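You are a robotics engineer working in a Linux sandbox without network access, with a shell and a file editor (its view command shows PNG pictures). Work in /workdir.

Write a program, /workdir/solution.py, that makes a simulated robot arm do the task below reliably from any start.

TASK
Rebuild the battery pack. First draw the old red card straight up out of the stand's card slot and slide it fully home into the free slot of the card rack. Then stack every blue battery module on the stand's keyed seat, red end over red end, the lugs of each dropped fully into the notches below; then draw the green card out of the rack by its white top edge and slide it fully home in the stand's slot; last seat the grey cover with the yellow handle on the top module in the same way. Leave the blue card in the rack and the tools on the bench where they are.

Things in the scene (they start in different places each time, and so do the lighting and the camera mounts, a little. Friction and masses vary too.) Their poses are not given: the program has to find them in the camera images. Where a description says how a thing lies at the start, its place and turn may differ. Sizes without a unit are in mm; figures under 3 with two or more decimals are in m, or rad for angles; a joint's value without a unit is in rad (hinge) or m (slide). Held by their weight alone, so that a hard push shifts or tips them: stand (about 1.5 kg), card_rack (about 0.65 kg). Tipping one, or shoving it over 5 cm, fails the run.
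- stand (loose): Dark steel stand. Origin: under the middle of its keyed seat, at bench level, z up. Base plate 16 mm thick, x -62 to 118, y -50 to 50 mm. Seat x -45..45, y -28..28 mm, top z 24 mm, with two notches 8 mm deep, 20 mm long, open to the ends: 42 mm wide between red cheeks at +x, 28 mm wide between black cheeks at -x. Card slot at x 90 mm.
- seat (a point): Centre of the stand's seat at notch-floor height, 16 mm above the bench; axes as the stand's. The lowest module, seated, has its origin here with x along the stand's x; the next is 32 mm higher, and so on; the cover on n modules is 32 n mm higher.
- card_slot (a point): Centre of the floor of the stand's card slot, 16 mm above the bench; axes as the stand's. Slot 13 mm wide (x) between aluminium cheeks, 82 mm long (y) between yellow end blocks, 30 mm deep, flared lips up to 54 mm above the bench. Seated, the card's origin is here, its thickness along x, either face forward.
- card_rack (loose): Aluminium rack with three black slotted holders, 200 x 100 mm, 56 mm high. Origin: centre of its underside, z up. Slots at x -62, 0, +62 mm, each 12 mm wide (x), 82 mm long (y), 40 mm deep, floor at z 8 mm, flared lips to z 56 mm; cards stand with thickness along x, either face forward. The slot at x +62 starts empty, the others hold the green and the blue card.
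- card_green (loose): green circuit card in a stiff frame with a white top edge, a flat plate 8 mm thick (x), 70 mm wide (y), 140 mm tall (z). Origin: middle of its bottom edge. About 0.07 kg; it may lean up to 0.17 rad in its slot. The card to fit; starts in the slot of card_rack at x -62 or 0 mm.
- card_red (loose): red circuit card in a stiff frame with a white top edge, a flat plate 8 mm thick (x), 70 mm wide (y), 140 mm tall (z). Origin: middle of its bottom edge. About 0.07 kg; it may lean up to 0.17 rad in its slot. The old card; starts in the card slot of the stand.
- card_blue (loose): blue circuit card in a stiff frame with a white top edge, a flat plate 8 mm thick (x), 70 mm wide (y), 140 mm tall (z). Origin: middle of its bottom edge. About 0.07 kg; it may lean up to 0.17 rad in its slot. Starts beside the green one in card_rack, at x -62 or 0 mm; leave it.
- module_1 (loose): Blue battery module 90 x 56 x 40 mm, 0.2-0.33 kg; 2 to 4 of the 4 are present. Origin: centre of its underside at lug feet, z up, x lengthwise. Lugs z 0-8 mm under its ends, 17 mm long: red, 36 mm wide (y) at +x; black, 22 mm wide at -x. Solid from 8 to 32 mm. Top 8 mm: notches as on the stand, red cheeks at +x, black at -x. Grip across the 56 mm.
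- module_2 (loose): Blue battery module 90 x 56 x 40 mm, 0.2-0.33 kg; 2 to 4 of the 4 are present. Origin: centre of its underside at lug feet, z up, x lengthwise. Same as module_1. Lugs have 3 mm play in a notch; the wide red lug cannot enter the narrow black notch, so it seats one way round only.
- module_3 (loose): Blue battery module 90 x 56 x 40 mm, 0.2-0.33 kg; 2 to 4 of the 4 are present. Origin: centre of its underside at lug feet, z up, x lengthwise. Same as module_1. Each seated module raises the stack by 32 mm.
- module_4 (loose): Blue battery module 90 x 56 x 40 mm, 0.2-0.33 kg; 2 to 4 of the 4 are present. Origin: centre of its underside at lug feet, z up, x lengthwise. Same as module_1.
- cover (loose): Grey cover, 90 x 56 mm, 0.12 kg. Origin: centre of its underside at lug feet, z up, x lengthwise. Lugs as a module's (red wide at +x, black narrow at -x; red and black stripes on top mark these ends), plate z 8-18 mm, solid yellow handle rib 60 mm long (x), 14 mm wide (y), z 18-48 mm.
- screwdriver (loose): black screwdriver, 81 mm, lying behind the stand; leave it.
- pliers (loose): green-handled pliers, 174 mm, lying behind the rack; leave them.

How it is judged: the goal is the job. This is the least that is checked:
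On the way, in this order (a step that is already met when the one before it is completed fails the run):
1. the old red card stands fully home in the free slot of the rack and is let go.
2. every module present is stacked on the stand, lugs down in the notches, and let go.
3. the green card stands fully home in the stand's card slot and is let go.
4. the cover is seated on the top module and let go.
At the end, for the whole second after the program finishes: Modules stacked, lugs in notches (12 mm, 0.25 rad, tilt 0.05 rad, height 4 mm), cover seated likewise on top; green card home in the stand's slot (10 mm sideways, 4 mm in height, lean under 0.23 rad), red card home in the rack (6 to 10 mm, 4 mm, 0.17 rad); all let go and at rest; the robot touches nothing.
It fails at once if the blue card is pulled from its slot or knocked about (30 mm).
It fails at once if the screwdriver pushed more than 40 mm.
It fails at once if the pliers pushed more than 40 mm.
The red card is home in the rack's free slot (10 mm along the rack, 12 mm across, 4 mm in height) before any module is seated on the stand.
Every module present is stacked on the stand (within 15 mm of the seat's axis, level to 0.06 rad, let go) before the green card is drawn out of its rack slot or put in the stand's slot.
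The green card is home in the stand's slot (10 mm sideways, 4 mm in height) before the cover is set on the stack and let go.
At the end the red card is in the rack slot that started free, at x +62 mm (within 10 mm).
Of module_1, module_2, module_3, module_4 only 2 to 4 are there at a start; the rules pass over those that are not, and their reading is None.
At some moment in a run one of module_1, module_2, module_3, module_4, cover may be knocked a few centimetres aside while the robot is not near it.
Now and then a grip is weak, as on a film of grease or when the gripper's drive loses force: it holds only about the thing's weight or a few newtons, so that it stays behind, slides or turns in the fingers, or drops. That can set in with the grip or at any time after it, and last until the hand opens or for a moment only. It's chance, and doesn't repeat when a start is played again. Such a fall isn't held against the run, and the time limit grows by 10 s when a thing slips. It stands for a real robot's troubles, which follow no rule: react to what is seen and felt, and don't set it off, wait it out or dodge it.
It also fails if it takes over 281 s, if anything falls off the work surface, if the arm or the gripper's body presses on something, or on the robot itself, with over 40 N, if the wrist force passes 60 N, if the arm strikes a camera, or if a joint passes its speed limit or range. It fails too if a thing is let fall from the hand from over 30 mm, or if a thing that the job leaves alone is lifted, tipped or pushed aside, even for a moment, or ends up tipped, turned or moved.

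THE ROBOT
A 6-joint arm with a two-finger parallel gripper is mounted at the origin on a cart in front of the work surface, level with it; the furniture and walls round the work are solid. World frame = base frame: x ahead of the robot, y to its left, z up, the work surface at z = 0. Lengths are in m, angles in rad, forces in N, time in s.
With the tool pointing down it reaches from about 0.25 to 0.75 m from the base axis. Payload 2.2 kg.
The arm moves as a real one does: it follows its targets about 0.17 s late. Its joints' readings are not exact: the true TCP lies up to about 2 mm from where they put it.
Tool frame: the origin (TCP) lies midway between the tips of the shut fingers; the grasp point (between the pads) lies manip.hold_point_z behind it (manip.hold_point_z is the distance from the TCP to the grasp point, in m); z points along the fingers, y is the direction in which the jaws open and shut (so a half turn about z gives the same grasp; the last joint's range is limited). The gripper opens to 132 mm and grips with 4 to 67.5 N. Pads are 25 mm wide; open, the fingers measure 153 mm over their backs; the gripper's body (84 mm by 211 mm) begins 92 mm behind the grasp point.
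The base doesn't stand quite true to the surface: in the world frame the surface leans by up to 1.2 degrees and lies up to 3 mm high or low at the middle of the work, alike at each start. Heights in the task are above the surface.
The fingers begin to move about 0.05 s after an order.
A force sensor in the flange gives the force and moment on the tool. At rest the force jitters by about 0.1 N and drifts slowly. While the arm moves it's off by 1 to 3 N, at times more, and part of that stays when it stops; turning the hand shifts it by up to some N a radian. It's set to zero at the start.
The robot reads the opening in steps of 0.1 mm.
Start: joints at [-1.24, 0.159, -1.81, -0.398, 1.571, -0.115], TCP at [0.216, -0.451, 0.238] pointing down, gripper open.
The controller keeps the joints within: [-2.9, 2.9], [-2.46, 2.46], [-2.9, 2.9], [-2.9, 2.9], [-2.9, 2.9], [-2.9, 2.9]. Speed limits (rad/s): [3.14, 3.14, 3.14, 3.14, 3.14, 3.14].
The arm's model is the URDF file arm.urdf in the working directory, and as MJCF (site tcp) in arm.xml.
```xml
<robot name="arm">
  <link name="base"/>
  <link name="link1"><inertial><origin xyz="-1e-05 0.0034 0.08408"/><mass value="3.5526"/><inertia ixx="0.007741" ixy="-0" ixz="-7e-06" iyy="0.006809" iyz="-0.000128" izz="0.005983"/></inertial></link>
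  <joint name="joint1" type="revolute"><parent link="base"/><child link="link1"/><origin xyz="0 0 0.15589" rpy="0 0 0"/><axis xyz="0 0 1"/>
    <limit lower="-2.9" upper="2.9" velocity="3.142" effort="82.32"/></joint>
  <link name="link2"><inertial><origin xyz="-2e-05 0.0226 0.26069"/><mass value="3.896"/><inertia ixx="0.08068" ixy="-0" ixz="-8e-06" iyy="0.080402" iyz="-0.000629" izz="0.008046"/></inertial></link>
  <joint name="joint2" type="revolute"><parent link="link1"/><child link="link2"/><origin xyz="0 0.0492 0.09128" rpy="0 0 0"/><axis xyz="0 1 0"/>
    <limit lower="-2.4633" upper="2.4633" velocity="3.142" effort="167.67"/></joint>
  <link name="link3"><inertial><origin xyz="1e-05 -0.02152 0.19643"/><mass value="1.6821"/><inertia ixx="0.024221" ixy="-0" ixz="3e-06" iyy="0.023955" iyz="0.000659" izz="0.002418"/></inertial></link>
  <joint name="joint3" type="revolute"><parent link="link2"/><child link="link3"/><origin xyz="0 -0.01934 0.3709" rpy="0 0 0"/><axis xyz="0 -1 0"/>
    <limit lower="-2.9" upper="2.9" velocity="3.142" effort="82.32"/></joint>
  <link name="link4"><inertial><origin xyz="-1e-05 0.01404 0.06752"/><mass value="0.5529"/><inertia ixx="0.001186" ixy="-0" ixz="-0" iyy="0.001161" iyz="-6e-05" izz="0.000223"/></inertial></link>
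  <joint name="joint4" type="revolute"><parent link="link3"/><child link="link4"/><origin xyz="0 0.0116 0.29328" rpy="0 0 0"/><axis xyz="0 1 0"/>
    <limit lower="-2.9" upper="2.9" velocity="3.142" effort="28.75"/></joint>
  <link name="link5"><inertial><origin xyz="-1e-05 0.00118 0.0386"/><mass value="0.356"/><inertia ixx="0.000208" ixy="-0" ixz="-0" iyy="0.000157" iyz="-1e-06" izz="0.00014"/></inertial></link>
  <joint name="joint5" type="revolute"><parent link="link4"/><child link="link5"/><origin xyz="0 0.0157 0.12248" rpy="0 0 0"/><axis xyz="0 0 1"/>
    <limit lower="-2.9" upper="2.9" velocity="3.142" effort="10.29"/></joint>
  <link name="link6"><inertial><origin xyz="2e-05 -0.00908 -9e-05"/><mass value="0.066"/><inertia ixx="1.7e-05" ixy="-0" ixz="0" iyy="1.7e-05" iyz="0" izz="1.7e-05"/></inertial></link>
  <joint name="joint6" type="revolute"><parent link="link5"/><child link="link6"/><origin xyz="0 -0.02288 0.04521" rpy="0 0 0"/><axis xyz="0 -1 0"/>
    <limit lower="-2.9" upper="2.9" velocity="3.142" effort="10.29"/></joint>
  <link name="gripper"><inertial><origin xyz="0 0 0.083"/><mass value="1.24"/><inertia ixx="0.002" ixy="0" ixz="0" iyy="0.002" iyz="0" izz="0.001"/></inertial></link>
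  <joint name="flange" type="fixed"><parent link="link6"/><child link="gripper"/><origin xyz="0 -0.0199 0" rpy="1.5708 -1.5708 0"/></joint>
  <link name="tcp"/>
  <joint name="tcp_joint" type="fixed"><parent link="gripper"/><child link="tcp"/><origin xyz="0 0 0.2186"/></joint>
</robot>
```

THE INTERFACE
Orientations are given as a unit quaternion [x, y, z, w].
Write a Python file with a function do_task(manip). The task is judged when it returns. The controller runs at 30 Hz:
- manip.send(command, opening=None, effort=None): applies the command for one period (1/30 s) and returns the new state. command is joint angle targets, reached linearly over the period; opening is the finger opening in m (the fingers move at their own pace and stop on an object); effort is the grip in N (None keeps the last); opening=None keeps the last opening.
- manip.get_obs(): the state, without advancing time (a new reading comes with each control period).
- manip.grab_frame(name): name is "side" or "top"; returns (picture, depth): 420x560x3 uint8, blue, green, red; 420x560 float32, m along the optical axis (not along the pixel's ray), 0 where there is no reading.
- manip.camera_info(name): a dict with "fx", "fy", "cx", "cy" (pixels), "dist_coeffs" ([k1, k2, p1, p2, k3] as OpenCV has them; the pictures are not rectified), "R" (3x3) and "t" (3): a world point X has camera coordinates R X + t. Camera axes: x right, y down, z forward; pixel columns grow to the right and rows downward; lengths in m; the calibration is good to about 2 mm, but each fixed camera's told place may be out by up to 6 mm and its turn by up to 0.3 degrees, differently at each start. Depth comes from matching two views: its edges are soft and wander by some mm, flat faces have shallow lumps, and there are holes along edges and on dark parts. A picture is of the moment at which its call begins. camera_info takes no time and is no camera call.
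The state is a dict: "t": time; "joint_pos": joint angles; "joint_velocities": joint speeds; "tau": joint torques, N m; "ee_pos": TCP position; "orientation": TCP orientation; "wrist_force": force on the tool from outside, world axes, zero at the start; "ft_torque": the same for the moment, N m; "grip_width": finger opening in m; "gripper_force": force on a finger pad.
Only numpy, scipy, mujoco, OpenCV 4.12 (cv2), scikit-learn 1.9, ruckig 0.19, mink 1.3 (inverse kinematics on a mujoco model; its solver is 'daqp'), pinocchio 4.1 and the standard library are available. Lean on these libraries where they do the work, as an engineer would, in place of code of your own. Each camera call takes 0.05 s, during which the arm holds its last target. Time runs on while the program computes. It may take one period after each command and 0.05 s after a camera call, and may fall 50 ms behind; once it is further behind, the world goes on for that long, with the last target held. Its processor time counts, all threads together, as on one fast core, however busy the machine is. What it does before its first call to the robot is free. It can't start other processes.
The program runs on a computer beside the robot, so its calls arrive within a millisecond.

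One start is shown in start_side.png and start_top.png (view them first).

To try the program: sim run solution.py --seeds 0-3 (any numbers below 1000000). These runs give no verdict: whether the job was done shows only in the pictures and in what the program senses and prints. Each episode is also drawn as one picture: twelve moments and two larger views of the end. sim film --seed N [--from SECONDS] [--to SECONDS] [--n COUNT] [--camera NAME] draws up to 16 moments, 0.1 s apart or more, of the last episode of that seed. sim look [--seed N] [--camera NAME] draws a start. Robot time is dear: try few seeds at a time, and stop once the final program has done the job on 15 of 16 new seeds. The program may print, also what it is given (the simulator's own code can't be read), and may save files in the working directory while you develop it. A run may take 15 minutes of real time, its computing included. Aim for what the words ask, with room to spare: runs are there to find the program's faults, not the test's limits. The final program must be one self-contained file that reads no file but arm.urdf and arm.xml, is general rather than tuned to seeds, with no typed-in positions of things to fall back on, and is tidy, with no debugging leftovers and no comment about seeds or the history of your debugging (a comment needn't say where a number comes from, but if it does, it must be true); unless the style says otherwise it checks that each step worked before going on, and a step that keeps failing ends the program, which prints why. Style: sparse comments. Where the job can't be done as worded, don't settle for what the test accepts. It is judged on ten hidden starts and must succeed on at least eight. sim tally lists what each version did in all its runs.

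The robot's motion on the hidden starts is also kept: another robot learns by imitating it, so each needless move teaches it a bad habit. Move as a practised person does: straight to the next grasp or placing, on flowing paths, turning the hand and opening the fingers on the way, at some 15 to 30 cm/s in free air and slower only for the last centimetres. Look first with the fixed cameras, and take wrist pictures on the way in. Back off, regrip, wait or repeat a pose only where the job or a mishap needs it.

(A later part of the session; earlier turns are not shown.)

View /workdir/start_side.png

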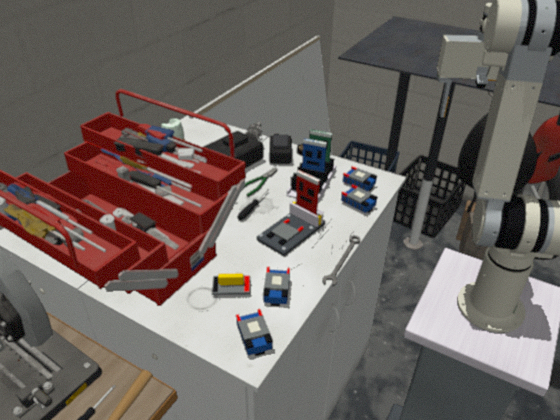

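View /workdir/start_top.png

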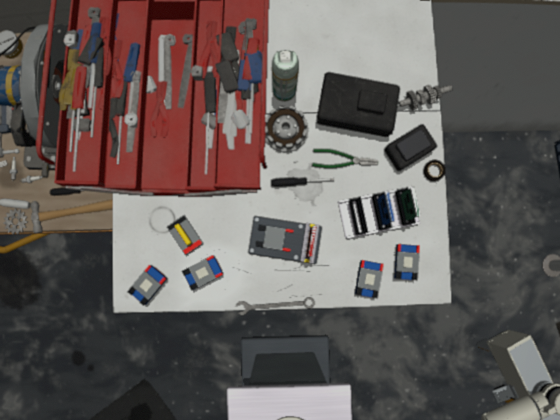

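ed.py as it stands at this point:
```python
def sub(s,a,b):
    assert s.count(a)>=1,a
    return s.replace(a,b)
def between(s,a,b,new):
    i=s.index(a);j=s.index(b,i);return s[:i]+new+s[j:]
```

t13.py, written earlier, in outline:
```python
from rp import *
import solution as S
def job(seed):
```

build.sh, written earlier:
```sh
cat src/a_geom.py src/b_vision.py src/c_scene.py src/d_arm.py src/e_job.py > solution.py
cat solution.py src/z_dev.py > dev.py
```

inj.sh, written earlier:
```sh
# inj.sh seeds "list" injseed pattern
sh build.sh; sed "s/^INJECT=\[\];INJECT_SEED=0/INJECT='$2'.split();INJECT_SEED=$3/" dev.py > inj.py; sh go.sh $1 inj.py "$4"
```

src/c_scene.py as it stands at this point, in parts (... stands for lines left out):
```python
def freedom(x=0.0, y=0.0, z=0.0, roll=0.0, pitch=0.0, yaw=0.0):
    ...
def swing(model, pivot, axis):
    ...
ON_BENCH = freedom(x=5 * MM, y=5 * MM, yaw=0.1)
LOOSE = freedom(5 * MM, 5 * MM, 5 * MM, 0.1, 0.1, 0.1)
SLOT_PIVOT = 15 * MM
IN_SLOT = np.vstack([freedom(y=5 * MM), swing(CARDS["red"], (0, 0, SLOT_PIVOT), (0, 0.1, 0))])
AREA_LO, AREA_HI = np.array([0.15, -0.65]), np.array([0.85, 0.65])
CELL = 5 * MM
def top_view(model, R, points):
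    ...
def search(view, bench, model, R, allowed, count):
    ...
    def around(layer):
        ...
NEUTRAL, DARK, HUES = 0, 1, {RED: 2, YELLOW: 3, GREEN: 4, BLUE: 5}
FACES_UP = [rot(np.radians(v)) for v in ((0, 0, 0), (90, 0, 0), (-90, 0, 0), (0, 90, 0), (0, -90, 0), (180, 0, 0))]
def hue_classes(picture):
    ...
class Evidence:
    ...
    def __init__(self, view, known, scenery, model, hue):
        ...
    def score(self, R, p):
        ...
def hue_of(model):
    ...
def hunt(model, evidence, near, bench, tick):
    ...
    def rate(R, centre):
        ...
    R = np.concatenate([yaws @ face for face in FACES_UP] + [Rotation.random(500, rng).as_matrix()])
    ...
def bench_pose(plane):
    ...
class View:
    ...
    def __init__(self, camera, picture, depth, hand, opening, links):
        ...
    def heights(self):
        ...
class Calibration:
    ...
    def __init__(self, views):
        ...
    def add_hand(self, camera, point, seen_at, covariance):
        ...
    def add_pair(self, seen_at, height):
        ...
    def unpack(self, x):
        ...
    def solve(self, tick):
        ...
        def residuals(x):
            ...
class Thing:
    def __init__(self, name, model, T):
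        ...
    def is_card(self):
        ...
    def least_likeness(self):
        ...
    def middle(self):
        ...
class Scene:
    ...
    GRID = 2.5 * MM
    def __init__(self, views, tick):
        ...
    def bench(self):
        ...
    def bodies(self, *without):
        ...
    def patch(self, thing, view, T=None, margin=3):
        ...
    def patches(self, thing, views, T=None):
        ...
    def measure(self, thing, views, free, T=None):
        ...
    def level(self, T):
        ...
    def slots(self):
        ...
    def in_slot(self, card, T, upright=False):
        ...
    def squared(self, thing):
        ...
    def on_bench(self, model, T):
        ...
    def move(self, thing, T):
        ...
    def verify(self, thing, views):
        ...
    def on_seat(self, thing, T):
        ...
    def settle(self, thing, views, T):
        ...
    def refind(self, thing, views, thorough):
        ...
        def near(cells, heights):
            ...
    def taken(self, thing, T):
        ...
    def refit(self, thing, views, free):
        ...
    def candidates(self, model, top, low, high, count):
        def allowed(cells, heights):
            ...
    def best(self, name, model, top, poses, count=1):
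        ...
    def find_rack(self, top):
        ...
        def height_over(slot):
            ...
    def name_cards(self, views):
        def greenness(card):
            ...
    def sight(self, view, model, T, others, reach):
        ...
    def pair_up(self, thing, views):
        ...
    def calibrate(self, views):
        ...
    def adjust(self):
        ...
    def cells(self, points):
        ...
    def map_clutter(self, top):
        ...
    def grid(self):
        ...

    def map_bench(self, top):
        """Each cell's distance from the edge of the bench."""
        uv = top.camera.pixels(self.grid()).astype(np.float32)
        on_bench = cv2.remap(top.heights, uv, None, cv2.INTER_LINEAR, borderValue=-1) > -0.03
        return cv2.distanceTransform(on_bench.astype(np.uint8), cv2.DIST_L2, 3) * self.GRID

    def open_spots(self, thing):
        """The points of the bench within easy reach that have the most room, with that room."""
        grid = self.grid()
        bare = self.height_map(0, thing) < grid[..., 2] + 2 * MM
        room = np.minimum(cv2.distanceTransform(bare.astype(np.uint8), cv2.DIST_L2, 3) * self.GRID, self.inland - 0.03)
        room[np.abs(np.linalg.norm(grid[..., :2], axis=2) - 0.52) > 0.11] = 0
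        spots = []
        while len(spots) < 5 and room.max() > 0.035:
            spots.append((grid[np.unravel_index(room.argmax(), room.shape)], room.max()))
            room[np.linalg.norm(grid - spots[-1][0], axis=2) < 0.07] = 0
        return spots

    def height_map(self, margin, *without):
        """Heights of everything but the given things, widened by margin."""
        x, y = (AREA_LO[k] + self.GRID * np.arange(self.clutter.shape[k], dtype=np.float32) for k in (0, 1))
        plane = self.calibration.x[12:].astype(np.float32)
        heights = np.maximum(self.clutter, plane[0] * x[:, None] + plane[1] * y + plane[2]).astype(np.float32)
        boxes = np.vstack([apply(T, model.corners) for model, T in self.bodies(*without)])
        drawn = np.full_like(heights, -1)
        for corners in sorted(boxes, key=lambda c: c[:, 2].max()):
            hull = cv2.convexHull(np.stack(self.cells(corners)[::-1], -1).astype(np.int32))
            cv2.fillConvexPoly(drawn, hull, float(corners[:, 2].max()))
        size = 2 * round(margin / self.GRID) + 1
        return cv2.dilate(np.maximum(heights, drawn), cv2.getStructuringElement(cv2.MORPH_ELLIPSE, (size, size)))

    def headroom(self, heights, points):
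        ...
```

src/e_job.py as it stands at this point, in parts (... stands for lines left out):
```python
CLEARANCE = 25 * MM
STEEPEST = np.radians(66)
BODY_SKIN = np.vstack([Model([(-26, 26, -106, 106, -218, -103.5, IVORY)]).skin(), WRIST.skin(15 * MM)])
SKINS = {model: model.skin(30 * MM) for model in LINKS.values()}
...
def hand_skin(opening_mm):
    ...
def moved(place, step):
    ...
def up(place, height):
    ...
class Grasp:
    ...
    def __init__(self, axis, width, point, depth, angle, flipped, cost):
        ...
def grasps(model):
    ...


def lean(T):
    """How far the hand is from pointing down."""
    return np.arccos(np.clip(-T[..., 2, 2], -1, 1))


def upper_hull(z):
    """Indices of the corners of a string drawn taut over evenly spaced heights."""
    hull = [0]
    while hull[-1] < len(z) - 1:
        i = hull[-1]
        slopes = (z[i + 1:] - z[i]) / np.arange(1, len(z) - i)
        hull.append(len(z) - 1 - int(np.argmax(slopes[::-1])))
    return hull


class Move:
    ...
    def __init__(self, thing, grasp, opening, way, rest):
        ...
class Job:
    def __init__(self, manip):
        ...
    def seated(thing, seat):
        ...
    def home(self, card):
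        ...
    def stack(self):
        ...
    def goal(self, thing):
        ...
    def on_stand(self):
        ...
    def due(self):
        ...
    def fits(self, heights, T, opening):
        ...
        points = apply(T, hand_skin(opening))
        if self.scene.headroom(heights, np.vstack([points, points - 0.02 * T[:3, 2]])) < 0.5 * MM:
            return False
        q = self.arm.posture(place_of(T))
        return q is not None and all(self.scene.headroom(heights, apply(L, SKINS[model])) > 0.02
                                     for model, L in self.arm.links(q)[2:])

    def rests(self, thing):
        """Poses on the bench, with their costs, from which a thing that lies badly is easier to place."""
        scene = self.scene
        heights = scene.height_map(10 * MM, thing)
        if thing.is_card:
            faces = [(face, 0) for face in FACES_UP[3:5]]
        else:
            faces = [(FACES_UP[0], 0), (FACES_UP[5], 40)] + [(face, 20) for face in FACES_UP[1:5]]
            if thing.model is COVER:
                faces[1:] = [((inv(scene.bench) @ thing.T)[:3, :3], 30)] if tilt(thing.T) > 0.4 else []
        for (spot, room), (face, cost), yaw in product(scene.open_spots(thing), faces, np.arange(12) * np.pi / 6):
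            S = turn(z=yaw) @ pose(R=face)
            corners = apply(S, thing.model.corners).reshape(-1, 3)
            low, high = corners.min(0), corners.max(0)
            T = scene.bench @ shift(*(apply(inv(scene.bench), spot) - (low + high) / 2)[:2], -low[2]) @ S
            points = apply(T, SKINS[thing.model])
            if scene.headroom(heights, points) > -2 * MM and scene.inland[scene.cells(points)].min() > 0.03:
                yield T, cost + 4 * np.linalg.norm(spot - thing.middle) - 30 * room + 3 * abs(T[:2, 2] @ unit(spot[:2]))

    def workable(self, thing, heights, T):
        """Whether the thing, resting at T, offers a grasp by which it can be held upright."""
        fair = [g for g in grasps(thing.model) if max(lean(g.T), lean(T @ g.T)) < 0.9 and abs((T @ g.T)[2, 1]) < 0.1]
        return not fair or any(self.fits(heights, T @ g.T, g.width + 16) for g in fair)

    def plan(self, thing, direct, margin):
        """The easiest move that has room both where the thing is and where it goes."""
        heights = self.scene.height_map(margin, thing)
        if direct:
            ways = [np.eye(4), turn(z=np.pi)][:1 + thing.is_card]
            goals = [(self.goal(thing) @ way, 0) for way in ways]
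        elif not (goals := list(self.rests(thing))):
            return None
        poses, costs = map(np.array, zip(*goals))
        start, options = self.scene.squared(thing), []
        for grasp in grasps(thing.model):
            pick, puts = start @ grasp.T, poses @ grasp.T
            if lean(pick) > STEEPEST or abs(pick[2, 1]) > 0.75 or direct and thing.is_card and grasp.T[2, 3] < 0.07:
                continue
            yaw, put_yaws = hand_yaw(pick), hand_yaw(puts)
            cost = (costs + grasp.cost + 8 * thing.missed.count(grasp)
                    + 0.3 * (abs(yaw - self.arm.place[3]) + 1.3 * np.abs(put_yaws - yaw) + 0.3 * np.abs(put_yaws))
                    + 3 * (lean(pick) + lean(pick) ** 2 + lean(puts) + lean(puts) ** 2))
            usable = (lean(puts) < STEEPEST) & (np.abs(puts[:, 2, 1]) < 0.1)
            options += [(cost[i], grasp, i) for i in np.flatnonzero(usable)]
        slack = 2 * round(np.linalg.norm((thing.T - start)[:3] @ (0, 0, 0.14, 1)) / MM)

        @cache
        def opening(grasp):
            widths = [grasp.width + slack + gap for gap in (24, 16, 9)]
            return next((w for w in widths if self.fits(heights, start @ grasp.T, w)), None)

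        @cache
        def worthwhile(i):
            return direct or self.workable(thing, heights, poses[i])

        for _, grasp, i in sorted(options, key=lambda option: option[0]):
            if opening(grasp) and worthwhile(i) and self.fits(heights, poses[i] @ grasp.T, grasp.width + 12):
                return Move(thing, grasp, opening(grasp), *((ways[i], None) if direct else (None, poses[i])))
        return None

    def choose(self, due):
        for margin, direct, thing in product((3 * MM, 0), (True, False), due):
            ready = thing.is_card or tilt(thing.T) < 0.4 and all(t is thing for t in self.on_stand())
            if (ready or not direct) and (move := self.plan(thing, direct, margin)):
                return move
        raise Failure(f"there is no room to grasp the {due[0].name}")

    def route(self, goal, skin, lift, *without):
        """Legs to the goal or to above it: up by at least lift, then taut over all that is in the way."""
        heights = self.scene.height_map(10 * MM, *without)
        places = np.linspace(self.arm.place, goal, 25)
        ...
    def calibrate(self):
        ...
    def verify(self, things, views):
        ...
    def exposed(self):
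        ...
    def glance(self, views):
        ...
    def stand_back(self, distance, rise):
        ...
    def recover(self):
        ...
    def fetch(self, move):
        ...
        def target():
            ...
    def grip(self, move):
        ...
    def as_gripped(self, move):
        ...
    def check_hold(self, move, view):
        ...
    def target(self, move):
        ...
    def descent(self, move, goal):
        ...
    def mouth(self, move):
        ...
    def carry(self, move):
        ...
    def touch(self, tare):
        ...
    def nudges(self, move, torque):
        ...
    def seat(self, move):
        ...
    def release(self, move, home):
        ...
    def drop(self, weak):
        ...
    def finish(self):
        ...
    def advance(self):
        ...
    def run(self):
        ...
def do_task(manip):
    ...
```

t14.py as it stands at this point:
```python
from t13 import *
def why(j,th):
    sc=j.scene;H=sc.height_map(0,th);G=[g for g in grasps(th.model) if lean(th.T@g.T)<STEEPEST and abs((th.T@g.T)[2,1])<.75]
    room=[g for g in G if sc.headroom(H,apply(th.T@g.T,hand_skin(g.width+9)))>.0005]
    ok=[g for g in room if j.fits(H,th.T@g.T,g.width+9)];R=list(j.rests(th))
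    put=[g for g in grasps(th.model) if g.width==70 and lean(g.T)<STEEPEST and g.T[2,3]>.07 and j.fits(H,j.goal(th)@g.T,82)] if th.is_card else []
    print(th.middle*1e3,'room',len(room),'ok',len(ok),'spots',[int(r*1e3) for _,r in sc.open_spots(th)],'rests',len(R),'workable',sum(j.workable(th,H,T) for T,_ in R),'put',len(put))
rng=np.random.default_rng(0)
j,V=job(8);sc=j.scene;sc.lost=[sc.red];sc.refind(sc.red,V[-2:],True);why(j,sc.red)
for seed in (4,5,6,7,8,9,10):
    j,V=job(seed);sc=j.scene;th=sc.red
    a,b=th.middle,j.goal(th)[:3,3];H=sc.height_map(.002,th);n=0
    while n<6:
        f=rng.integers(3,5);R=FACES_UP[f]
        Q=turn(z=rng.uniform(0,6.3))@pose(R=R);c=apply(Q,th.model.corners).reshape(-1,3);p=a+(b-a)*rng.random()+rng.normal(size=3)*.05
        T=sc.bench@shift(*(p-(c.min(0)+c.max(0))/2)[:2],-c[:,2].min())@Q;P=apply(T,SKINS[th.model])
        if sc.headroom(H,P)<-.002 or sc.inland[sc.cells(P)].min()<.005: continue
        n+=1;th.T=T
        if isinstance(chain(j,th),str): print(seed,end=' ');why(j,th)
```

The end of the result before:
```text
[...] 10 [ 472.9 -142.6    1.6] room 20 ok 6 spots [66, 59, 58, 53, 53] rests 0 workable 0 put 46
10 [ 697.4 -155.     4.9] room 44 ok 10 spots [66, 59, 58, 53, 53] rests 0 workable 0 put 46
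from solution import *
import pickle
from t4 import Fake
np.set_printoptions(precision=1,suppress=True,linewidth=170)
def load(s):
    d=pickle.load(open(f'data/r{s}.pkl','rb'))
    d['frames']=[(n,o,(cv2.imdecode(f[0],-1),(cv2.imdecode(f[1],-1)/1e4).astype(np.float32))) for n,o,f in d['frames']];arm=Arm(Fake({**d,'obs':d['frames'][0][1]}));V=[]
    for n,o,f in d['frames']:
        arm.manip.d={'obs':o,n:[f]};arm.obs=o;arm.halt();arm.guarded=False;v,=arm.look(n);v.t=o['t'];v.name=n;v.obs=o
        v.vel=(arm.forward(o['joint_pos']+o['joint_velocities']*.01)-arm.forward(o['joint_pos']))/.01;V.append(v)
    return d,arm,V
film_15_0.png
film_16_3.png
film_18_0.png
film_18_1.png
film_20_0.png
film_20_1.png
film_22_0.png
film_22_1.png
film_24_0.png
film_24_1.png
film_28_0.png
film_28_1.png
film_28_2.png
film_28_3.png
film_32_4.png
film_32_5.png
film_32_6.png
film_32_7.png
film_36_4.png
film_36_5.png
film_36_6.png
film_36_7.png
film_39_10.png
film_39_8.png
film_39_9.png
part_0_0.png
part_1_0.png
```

```bash
cd /workdir && python - <<'P'
from ed import *
s=open('src/c_scene.py').read()
s=between(s,'    def open_spots(','    def height_map(','''    def elbow_room(self, thing):
        """Each cell's distance from the edge of the bench and from all on it but the thing."""
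        bare = self.height_map(0, thing) < self.grid()[..., 2] + 2 * MM
        return np.minimum(cv2.distanceTransform(bare.astype(np.uint8), cv2.DIST_L2, 3) * self.GRID, self.inland - 0.015)

''')
open('src/c_scene.py','w').write(s)
s=open('src/e_job.py').read()
s=between(s,'    def rests(','    def plan(','''    def rests(self, thing):
        """Poses on the bench, with their costs, from which a thing that lies badly is easier to place."""
        scene = self.scene
        if thing.is_card:
            faces = [(face, 0) for face in FACES_UP[3:5]]
        else:
            faces = [(FACES_UP[0], 0), (FACES_UP[5], 40)] + [(face, 20) for face in FACES_UP[1:5]]
            if thing.model is COVER:
                faces[1:] = [((inv(scene.bench) @ thing.T)[:3, :3], 30)] if tilt(thing.T) > 0.4 else []
        room, spots = scene.elbow_room(thing), scene.grid()[::4, ::4].reshape(-1, 3)
        spots = spots[(room[scene.cells(spots)] > 0.025) & (np.abs(np.linalg.norm(spots, axis=1) - 0.53) < 0.15)]
        for face, cost in faces if len(spots) else ():
            corners = thing.model.corners.reshape(-1, 3) @ face.T
            low, high = corners.min(0), corners.max(0)
            S = pose((*-(low + high)[:2] / 2, -low[2]), face)
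            x, y = (high - low)[:2] / MM / 2
            footprint = Model([(-x, x, -y, y, 0, 0, GREY)]).skin(14 * MM)
            for yaw in np.arange(16) * np.pi / 8:
                self.arm.tick()
                clear = room[scene.cells(spots[:, None] + apply(turn(z=yaw), footprint))].min(1)
                costs = np.where(clear > 8 * MM, cost + 4 * np.linalg.norm(spots - thing.middle, axis=1)
                                 - 80 * np.minimum(clear, 0.04), np.inf)
                for _ in range(4):
                    if np.isfinite(costs[i := costs.argmin()]):
                        yield scene.bench @ shift(*apply(inv(scene.bench), spots[i])[:2]) @ turn(z=yaw) @ S, costs[i]
                        costs[np.linalg.norm(spots - spots[i], axis=1) < 0.06] = np.inf

    def workable(self, thing, heights, T):
        """Whether the thing, resting at T, offers a grasp by which it can be held upright."""
        fair = [g for g in grasps(thing.model) if max(lean(g.T), lean(T @ g.T)) < STEEPEST
                and abs((T @ g.T)[2, 1]) < 0.1 and (g.T[2, 3] > 0.07 or not thing.is_card)]
        return not fair or any(self.fits(heights, T @ g.T, g.width + 16) for g in fair)

''')
open('src/e_job.py','w').write(s)
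s=open('t14.py').read()
s=s.replace("'spots',[int(r*1e3) for _,r in sc.open_spots(th)],","")
open('t14.py','w').write(s)
P
sh build.sh; export OMP_NUM_THREADS=1; time python t13.py; python t14.py
```

```text
True [0.6 0.  0. ] 1.0139838150000005
   70 [ -2.7   0.  127. ] 86 [ 625.8  -83.2    3.8 1471.     1.4  -13.5] (array([ 486.7, -125.3,    4.7]), np.float64(1.57)) 0.38
   70 [  5.8   0.  105. ] 94 [  446.5  -222.3    10.3 -1950.1   787.8    18.9] None 0.03
1
True [ 0.5 -0.2  0. ] 0.7151095299999994
   70 [ 0.4  0.  75. ] 79 [ 472.3 -143.2   30.6 -993.9   34.9  209.1] (array([549.5, 170.5,   1.1]), np.float64(1.58)) 0.34
   70 [  5.8   0.  105. ] 94 [ 475.2  244.8    5.9 -787.9 -795.3    3.5] None 0.02
1
True [0.6 0.1 0. ] 0.7689108199999986
   56 [-10.   0.  22.] 80 [582.1 119.4  33.2 -80.6 -14.8  -1.1] (array([489.1, 220.1,  41.6]), np.float64(1.56)) 0.43
   56 [-8.7  0.  17. ] 80 [506.3 220.1  33.2  -1.3 508.9  -2.7] (array([510. , 240. ,  -3.2]), np.float64(0.01)) 0.52
   56 [ 0.  0. 12.] 80 [ 509.8  240.     8.8 -785.5  -12.     8.8] None 0.02
2
red [((3, 'FAIL0'), 2), ((3, 'LOOP'), 4), ((3, 0), 3), ((3, 1), 12), ((4, 'LOOP'), 6), ((4, 0), 6), ((4, 1), 9)]
green [((3, 'LOOP'), 4), ((3, 0), 4), ((3, 1), 15), ((4, 'FAIL0'), 1), ((4, 'LOOP'), 1), ((4, 0), 7), ((4, 1), 10)]
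module [((1, 'FAIL0'), 1), ((1, 1), 5), ((1, 2), 4), ((2, 1), 2), ((2, 2), 1), ((3, 'FAIL0'), 1), ((3, 1), 7), ((3, 2), 4), ((4, 1), 4), ((4, 2), 7), ((5, 2), 5), ((5, 3), 1)]
cover [((1, 2), 8), ((2, 'FAIL0'), 1), ((2, 1), 1), ((2, 2), 5), ((3, 1), 2), ((3, 2), 6), ((4, 1), 6), ((4, 2), 5), ((5, 'LOOP'), 8)]
[631.5 -26.5   6.4] room 8 ok 7 rests 68 workable 40 put 39
4 [529.9 290.    0.6] room 53 ok 22 rests 88 workable 16 put 45
5 [ 639.9 -110.     5.6] room 71 ok 18 rests 112 workable 56 put 39
5 [ 639.9 -110.     5.6] room 71 ok 18 rests 112 workable 56 put 39
5 [ 639.9 -110.     5.6] room 71 ok 18 rests 112 workable 56 put 39
5 [ 639.9 -110.     5.6] room 71 ok 18 rests 112 workable 56 put 39
5 [ 639.9 -110.     5.6] room 71 ok 18 rests 112 workable 56 put 39
6 [560.8 -98.2   4.7] room 0 ok 0 rests 72 workable 48 put 39
7 [589.9 -10.    3.5] room 28 ok 26 rests 32 workable 12 put 29
7 [589.9 -10.    3.5] room 28 ok 26 rests 32 workable 12 put 29
7 [603.3 -49.8   3.8] room 4 ok 0 rests 32 workable 12 put 29
9 [ 640.  -130.     3.5] room 52 ok 48 rests 124 workable 52 put 36
9 [ 630.  -140.     3.5] room 70 ok 36 rests 124 workable 52 put 36

real	3m27.473s
user	3m22.434s
sys	0m3.472s
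```

```bash
cd /workdir && python - <<'P'
from ed import *
s=open('src/e_job.py').read()
s=between(s,'    def workable(','    def choose(','''    def plan(self, thing, direct, margin):
        """The easiest move that has room both where the thing is and where it goes."""
        heights = self.scene.height_map(margin, thing)
        ways = [np.eye(4), turn(z=np.pi)][:1 + thing.is_card]
        homes = [self.goal(thing) @ way for way in ways]
        if not (goals := [(home, 0) for home in homes] if direct else list(self.rests(thing))):
            return None
        poses, costs = map(np.array, zip(*goals))
        final = [g for g in grasps(thing.model) if lean(g.T) < STEEPEST and (g.T[2, 3] > 0.07 or not thing.is_card)]
        start, options = self.scene.squared(thing), []
        for grasp in final if direct else grasps(thing.model):
            pick, puts = start @ grasp.T, poses @ grasp.T
            if lean(pick) > STEEPEST or abs(pick[2, 1]) > 0.75:
                continue
            yaw, put_yaws = hand_yaw(pick), hand_yaw(puts)
            cost = (costs + grasp.cost + 8 * thing.missed.count(grasp)
                    + 0.3 * (abs(yaw - self.arm.place[3]) + 1.3 * np.abs(put_yaws - yaw) + 0.3 * np.abs(put_yaws))
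                    + 3 * (lean(pick) + lean(pick) ** 2 + lean(puts) + lean(puts) ** 2))
            options += [(cost[i], grasp, i) for i in np.flatnonzero(handy(puts))]
        slack = 2 * round(np.linalg.norm((thing.T - start)[:3] @ (0, 0, 0.14, 1)) / MM)

        @cache
        def opening(grasp):
            widths = [grasp.width + slack + gap for gap in (24, 16, 9)]
            return next((w for w in widths if self.fits(heights, start @ grasp.T, w)), None)

        @cache
        def reaches_home(grasp):
            return any(self.fits(heights, home @ grasp.T, grasp.width + 12) for home in homes)

        @cache
        def worthwhile(i):
            """Whether a rest that can be left by a final grasp has room for one."""
            fair = [] if direct else [g for g in final if handy(poses[i] @ g.T)]
            return not fair or any(reaches_home(g) and self.fits(heights, poses[i] @ g.T, g.width + 20) for g in fair)

        for _, grasp, i in sorted(options, key=lambda option: option[0]):
            if opening(grasp) and worthwhile(i) and self.fits(heights, poses[i] @ grasp.T, grasp.width + 12):
                return Move(thing, grasp, opening(grasp), *((ways[i], None) if direct else (None, poses[i])))
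        return None

''')
s=sub(s,'''def upper_hull(z):''','''def handy(T):
    """Whether the hand points down enough, with its jaws level."""
    return (lean(T) < STEEPEST) & (np.abs(T[..., 2, 1]) < 0.1)


def upper_hull(z):''')
open('src/e_job.py','w').write(s)
P
sh build.sh; export OMP_NUM_THREADS=1; time python t13.py
```

```text
True [0.6 0.  0. ] 0.7746650079999999
   70 [ -2.7   0.  127. ] 86 [ 625.8  -83.2    3.8 1471.     1.4  -13.5] (array([ 486.7, -125.3,    4.7]), np.float64(1.57)) 0.24
   70 [  5.8   0.  105. ] 94 [  446.5  -222.3    10.3 -1950.1   787.8    18.9] None 0.02
1
True [ 0.5 -0.2  0. ] 0.6937738969999998
   70 [ 0.4  0.  75. ] 79 [ 472.3 -143.2   30.6 -993.9   34.9  209.1] (array([549.5, 170.5,   1.1]), np.float64(1.58)) 0.27
   70 [  5.8   0.  105. ] 94 [ 475.2  244.8    5.9 -787.9 -795.3    3.5] None 0.02
1
True [0.6 0.1 0. ] 0.7500224360000001
   56 [-10.   0.  22.] 80 [582.1 119.4  33.2 -80.6 -14.8  -1.1] (array([489.1, 220.1,  41.6]), np.float64(1.56)) 0.44
   56 [-8.7  0.  17. ] 80 [506.3 220.1  33.2  -1.3 508.9  -2.7] (array([510. , 240. ,  -3.2]), np.float64(0.01)) 0.41
   56 [ 0.  0. 12.] 80 [ 509.8  240.     8.8 -785.5  -12.     8.8] None 0.03
2
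red [((3, 'FAIL0'), 2), ((3, 0), 3), ((3, 1), 16), ((4, 0), 6), ((4, 1), 15)]
green [((3, 0), 4), ((3, 1), 19), ((4, 'FAIL0'), 1), ((4, 0), 7), ((4, 1), 11)]
module [((1, 'FAIL0'), 1), ((1, 1), 5), ((1, 2), 3), ((1, 3), 1), ((2, 1), 2), ((2, 3), 1), ((3, 'FAIL0'), 1), ((3, 1), 7), ((3, 2), 4), ((4, 1), 4), ((4, 2), 7), ((5, 'LOOP'), 1), ((5, 2), 4), ((5, 3), 1)]
cover [((1, 'FAIL0'), 7), ((1, 'LOOP'), 1), ((2, 'FAIL0'), 6), ((2, 1), 1), ((3, 'FAIL0'), 1), ((3, 1), 2), ((3, 2), 5), ((4, 1), 6), ((4, 2), 5), ((5, 'LOOP'), 8)]

real	3m0.824s
user	2m55.997s
sys	0m3.148s
```

```bash
cd /workdir && python - <<'P'
from ed import *
s=open('src/e_job.py').read()
s=between(s,'''            """Whether a rest that can''','''        for _, grasp, i in sorted''','''            """Whether a rest that is to be left by a final grasp has room for one."""
            fair = [g for g in final if handy(poses[i] @ g.T) and lean(g.T) + lean(poses[i] @ g.T) < 1.7]
            return not fair or any((not thing.is_card or reaches_home(g))
                                   and self.fits(heights, poses[i] @ g.T, g.width + 20) for g in fair)

''')
s=sub(s,"if opening(grasp) and worthwhile(i) and","if opening(grasp) and (direct or worthwhile(i)) and")
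open('src/e_job.py','w').write(s)
P
sh build.sh; export OMP_NUM_THREADS=1; python t13.py | tail -4 & sh inj.sh 8-10 "red" 0 '^\S+ (touch|refind|plan|grip|INJECT)'; wait
```

```text
red [((3, 'FAIL0'), 2), ((3, 0), 3), ((3, 1), 16), ((4, 0), 6), ((4, 1), 15)]
green [((3, 0), 4), ((3, 1), 19), ((4, 'FAIL0'), 1), ((4, 0), 7), ((4, 1), 11)]
module [((1, 'FAIL0'), 1), ((1, 1), 5), ((1, 2), 4), ((2, 1), 2), ((2, 2), 1), ((3, 'FAIL0'), 1), ((3, 1), 7), ((3, 2), 4), ((4, 1), 4), ((4, 2), 7), ((5, 2), 5), ((5, 3), 1)]
cover [((1, 'LOOP'), 6), ((1, 2), 2), ((2, 'FAIL0'), 1), ((2, 'LOOP'), 5), ((2, 1), 1), ((3, 1), 2), ((3, 2), 6), ((4, 1), 6), ((4, 2), 5), ((5, 'LOOP'), 8)]

seed 8: ran (53.83 s, 2.93 s of it while the program computed)
  peaks (forces smoothed over 0.04 s; joint_speed as a share of its limit): {'wrist_N': 7.55, 'joint_speed': 0.63}
    5.7 s: the grip is lost
    The pack is rebuilt.
0.12 plan red card 8 0 34 [516.4 -23.9 133.5 231.4 -12.4   1. ] False
4.03 grip red card 7.88 25.98 [-1.6 -0.4  4.6]
5.16 INJECT red card [ 567.8 -108.   198.2]
7.17 refind red card True [(0.18, 0.07, [600.0, -164.0, 56.0]), (1.0, 1.57, [610.0, 28.0, 5.0]), (1.0, 1.57, [610.0, 28.0, 5.0]), (0.82, 1.57, [614.0, -110.0, 5.0])]
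7.17 plan red card 70 3 94 [  613.5   -77.3     2.6 -1539.4    -3.9    12.9] True
10.93 grip red card 69.50 41.59 [-0.2  0.3  0.3]
14.10 touch red card -0.23 [0.9 1.4 2.2] [20.2 -2.   3.3] [-0.2 -0.2 -0.2]
15.82 refind red card True [(0.99, 1.57, [488.0, -125.0, 4.0]), (0.99, 1.57, [488.0, -125.0, 4.0]), (0.99, 1.57, [488.0, -125.0, 4.0]), (0.82, 1.57, [433.0, -252.0, 4.0])]
15.82 plan red card 70 3 94 [  446.2  -221.6     9.4 -1962.8   787.2    20.1] False
19.52 grip red card 68.38 41.60 [ 0.  -0.2  0.2]
23.96 touch red card 0.79 [ 1.4 -0.8  2.3] [ 13.5 -31.2  -5.9] [-0.  -0.1  0.8]
24.07 plan module 56 0 80 [  444.1  -348.1    11.5 -3044.     13.4     5.2] False
24.49 refind cover False [(0.97, 0.01, [476.0, 239.0, -2.0]), (-0.02, 0.08, [465.0, 193.0, 4.0])]
26.59 grip module 55.88 26.00 [-0.3  2.2  4.6]
29.54 touch module 0.33 [ 1.2 -1.   5.9] [-48.8   9.8  -3.9] [0.  0.3 0.3]
29.66 plan module 56 0 80 [ 559.3  281.9   11.1  624.4 -270.9  -11.2] False
32.24 grip module 55.88 25.99 [-1.6 -0.4  3.3]
34.66 touch module -0.62 [-2.4 -1.8  3.4] [-0.1 14.8  8.5] [ 0.1  0.5 -0.6]
34.77 plan module 56 0 80 [ 414.6  292.9    8.2 1630.6    4.9  -13.5] False
37.06 grip module 55.88 25.99 [-1.4 -1.6  3. ]
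39.54 touch module -0.74 [ 0.1 -1.5  4.1] [-38.5  -0.7  -0.5] [ 0.1  0.3 -0.7]
39.66 plan green card 8 0 32 [ 587.9 -222.9  125.8 -123.5  -14.4    0.3] False
42.17 grip green card 7.88 25.99 [-1.  -0.1  1.9]
45.31 touch green card 0.57 [-0.5 -0.9  5. ] [-39.8  16.    1.2] [0.3 0.8 0.6]
45.42 plan cover 14 0 38 [475.2 240.1  19.1 651.   -8.7 -12.4] False
47.84 grip cover 13.88 25.94 [-0.6 -1.   2.3]
50.49 touch cover -0.41 [-0.9 -3.1  3.4] [-26.5  11.3   8. ] [ 0.2  0.2 -0.4]
seed 9: ran (49.33 s, 3.01 s of it while the program computed)
  peaks (forces smoothed over 0.04 s; joint_speed as a share of its limit): {'wrist_N': 7.62, 'joint_speed': 0.64}
    5.2 s: the grip is lost
    19.4 s: the grip is weak
    The pack is rebuilt.
0.12 plan red card 8 0 36 [500.8 -53.3 130.5 221.6  -7.4   5.6] False
4.00 grip red card 7.88 25.99 [0.3 0.4 2.8]
4.73 INJECT red card [508.8 -70.3 184.9]
7.12 refind red card True [(0.06, 0.04, [545.0, -179.0, 76.0]), (0.98, 1.56, [558.0, -125.0, 7.0]), (0.98, 1.56, [558.0, -125.0, 7.0]), (0.83, 1.52, [666.0, -208.0, 3.0])]
7.12 plan red card 70 5 94 [ 659.2 -201.8    5.6 -643.   -11.1  -83.3] True
11.34 grip red card 69.50 41.58 [ 3.6 -0.3 -4.5]
13.74 touch red card 2.18 [-0.9  2.2  1.5] [ 16.3 -11.2   1.1] [ 0.  -0.1  2.2]
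15.49 refind red card True [(0.99, 1.57, [609.0, -31.0, 5.0]), (0.99, 1.57, [609.0, -31.0, 5.0]), (0.99, 1.57, [609.0, -31.0, 5.0]), (0.8, 1.58, [609.0, -169.0, 5.0])]
15.49 plan red card 70 4 94 [  609.   -105.8    10.7 -1560.    780.     14.5] False
19.27 grip red card 68.38 41.60 [ 0.2 -0.4 -0.3]
20.11 grip red card 68.38 41.60 [-0.  -0.2 -0. ]
24.48 touch red card 0.13 [ 1.2 -0.3  3.2] [ 15.1 -10.8  -4.8] [-0.2  0.   0.1]
24.59 plan module 56 0 80 [ 434.9 -313.    12.4  440.4   -7.5   -9.4] False
27.34 grip module 55.88 25.99 [-0.4  1.6  3.4]
29.99 touch module 1.11 [ 0.3 -0.9  3.6] [-9.8 18.1  2.3] [0.1 0.2 1.1]
30.11 plan module 56 0 80 [  452.1   343.7     8.8 -1209.2    -8.8     8.3] False
32.62 grip module 55.88 25.99 [-1.4 -0.3  2.7]
35.27 touch module -0.97 [ 0.3 -1.2  3.3] [-28.4  -2.3  -1.8] [ 0.1  0.3 -1. ]
35.39 plan green card 8 0 40 [ 570.  -302.9  126.6  138.5  -10.1   27.5] False
38.08 grip green card 7.88 25.89 [ 0.5 -0.9  2. ]
41.27 touch green card 0.60 [-1.2 -1.4  2.9] [-23.8  15.   -0.4] [0.  0.1 0.6]
41.39 plan cover 14 0 38 [ 411.7 -158.4   21.1 1466.3    3.9  -11.9] False
41.84 refind cover False [(0.96, 0.01, [356.0, -116.0, -2.0]), (0.15, 0.16, [413.0, -156.0, -0.0])]
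42.04 plan cover 14 0 38 [ 356.2 -116.4   20.2 1549.4    4.8  -11.4] False
43.67 grip cover 13.88 25.95 [-0.7  0.7  3.5]
46.12 touch cover 0.57 [-0.6 -0.3  1.6] [-5.8  2.5  0.6] [0.  0.3 0.6]
seed 10: ran (37.6 s, 2.13 s of it while the program computed)
  peaks (forces smoothed over 0.04 s; joint_speed as a share of its limit): {'wrist_N': 6.86, 'joint_speed': 0.61}
    6.0 s: the grip is lost
    The pack is rebuilt.
seed 8 drawn, picture: /workdir/pics/film_42_8.png
seed 9 drawn, picture: /workdir/pics/film_42_9.png
seed 10 drawn, picture: /workdir/pics/film_42_10.png
3 run
0.12 plan red card 8 0 36 [ 537.   -91.4  130.9 -278.8  -14.7   14. ] False
4.05 grip red card 7.88 25.99 [-0.6  0.4  2.2]
5.52 INJECT red card [ 585.3 -237.4  182. ]
7.53 refind red card True [(0.56, 0.02, [583.0, -246.0, 43.0]), (0.91, 0.02, [585.0, -248.0, 8.0]), (0.91, 0.02, [585.0, -248.0, 8.0])]
7.53 plan module 56 0 80 [ 431.1 -234.4    9.4  261.9  -14.    -5.9] False
9.76 grip module 55.88 26.00 [-2.   2.1  4.8]
12.31 touch module -0.34 [-0.1  0.4  4.7] [-31.1  -4.9   0.4] [-0.3  1.3 -0.4]
12.43 plan module 56 0 80 [ 534.2  249.     9.5 1201.6   -3.3  -15.3] False
14.91 grip module 55.88 26.00 [-1.8 -0.1  3.6]
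17.49 touch module -0.14 [ 0.7 -0.8  4.4] [-33.7 -16.8  -4.7] [-0.1  0.7 -0.1]
17.61 plan module 56 0 80 [416.9 355.4   7.9 317.  -13.8  -6.9] False
18.06 refind module False [(0.94, 0.02, [464.0, 345.0, -3.0]), (-0.25, 0.02, [423.0, 353.0, -4.0])]
18.19 plan module 56 0 80 [463.5 345.    8.8 411.7 -13.2  -8.1] False
20.39 grip module 55.88 25.96 [-0.8 -1.7  3.1]
23.21 touch module -0.52 [-0.9 -0.8  3.6] [-41.7  -9.4  -3.7] [ 0.   0.  -0.5]
23.32 plan green card 8 0 34 [ 600.  -371.5  125.5  102.7  -15.1    8.9] False
26.04 grip green card 7.88 25.96 [1.1 0.7 2.2]
29.41 touch green card 0.19 [-0.6 -0.8  2.2] [-8.6  4.4 -1. ] [-0.   0.3  0.2]
29.52 plan cover 14 0 38 [462.3 120.5  19.2  -0.4 -15.6  -2.4] False
31.81 grip cover 13.88 25.98 [-1.9 -1.1  6.2]
34.46 touch cover -0.37 [-0.1  1.9  3.2] [-7.5 -5.9 -3.2] [-0.1  0.8 -0.4]
```

View /workdir/pics/film_42_8.png

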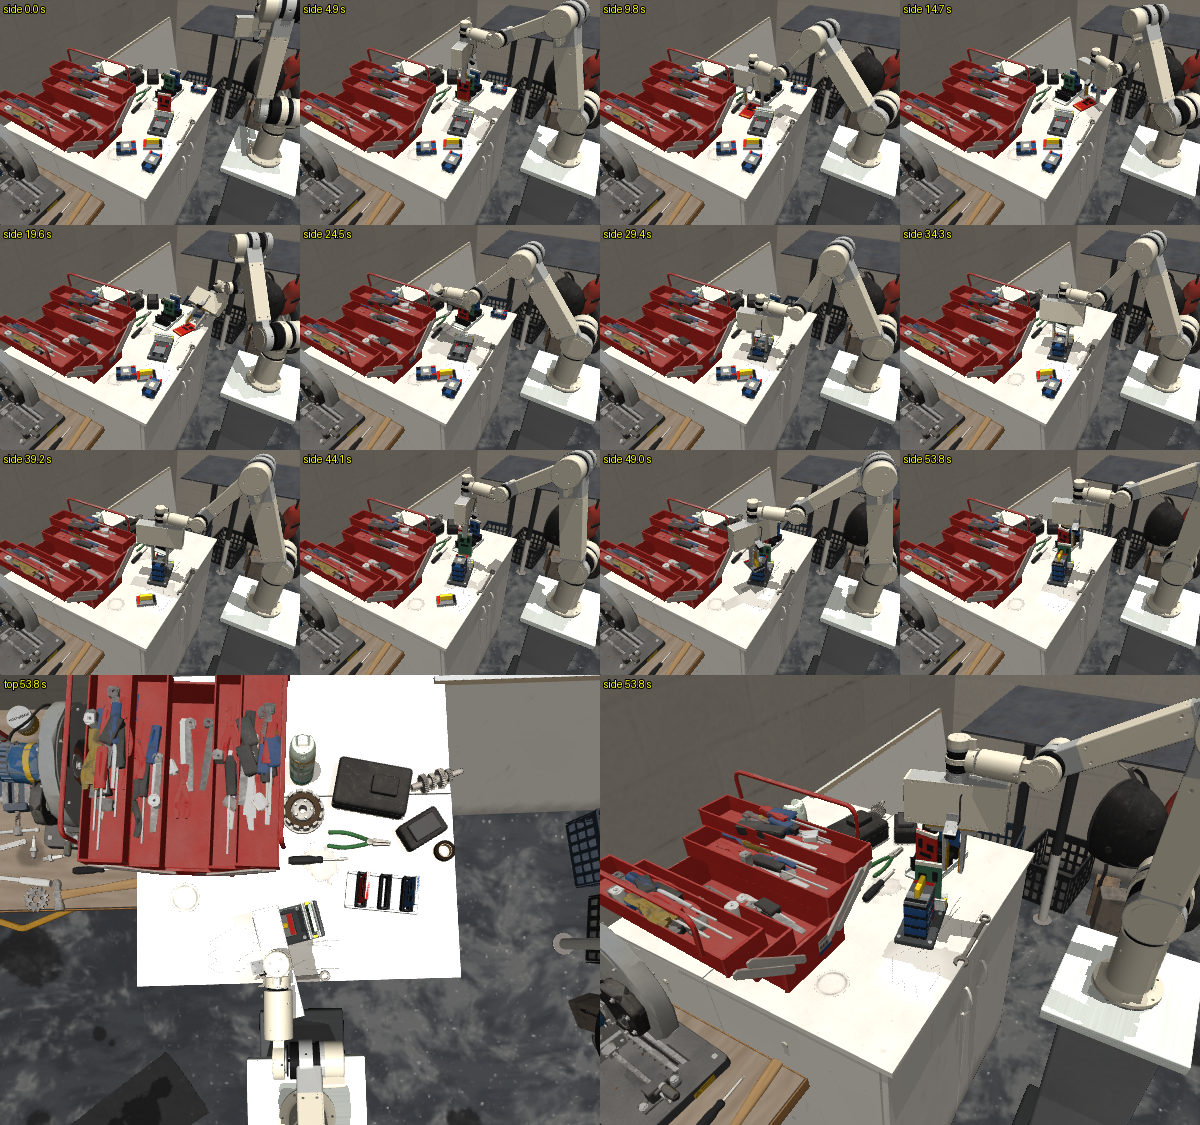

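```bash
cd /workdir && python - <<'P'
from ed import *
s=open('src/e_job.py').read()
s=sub(s," and lean(g.T) + lean(poses[i] @ g.T) < 1.7]","]")
open('src/e_job.py','w').write(s)
P
sh build.sh; export OMP_NUM_THREADS=1; cat > t15.py <<'P'
from t13 import *
ims=[]
for seed in (4,8,9):
    j,V=job(seed);sc=j.scene;g=sc.grid()
    uv=V[0].camera.pixels(g).astype(np.float32);im=cv2.remap(V[0].picture,uv,None,cv2.INTER_LINEAR)
    h=(sc.height_map(0)-g[...,2]);m=cv2.applyColorMap(np.clip(h*5000,0,255).astype(np.uint8),cv2.COLORMAP_JET)
    ims.append(np.hstack([im,m])[::-1,::-1])
cv2.imwrite('a.png',cv2.resize(np.vstack(ims),None,fx=1.4,fy=1.4))
P
python t15.py
```

View /workdir/a.png

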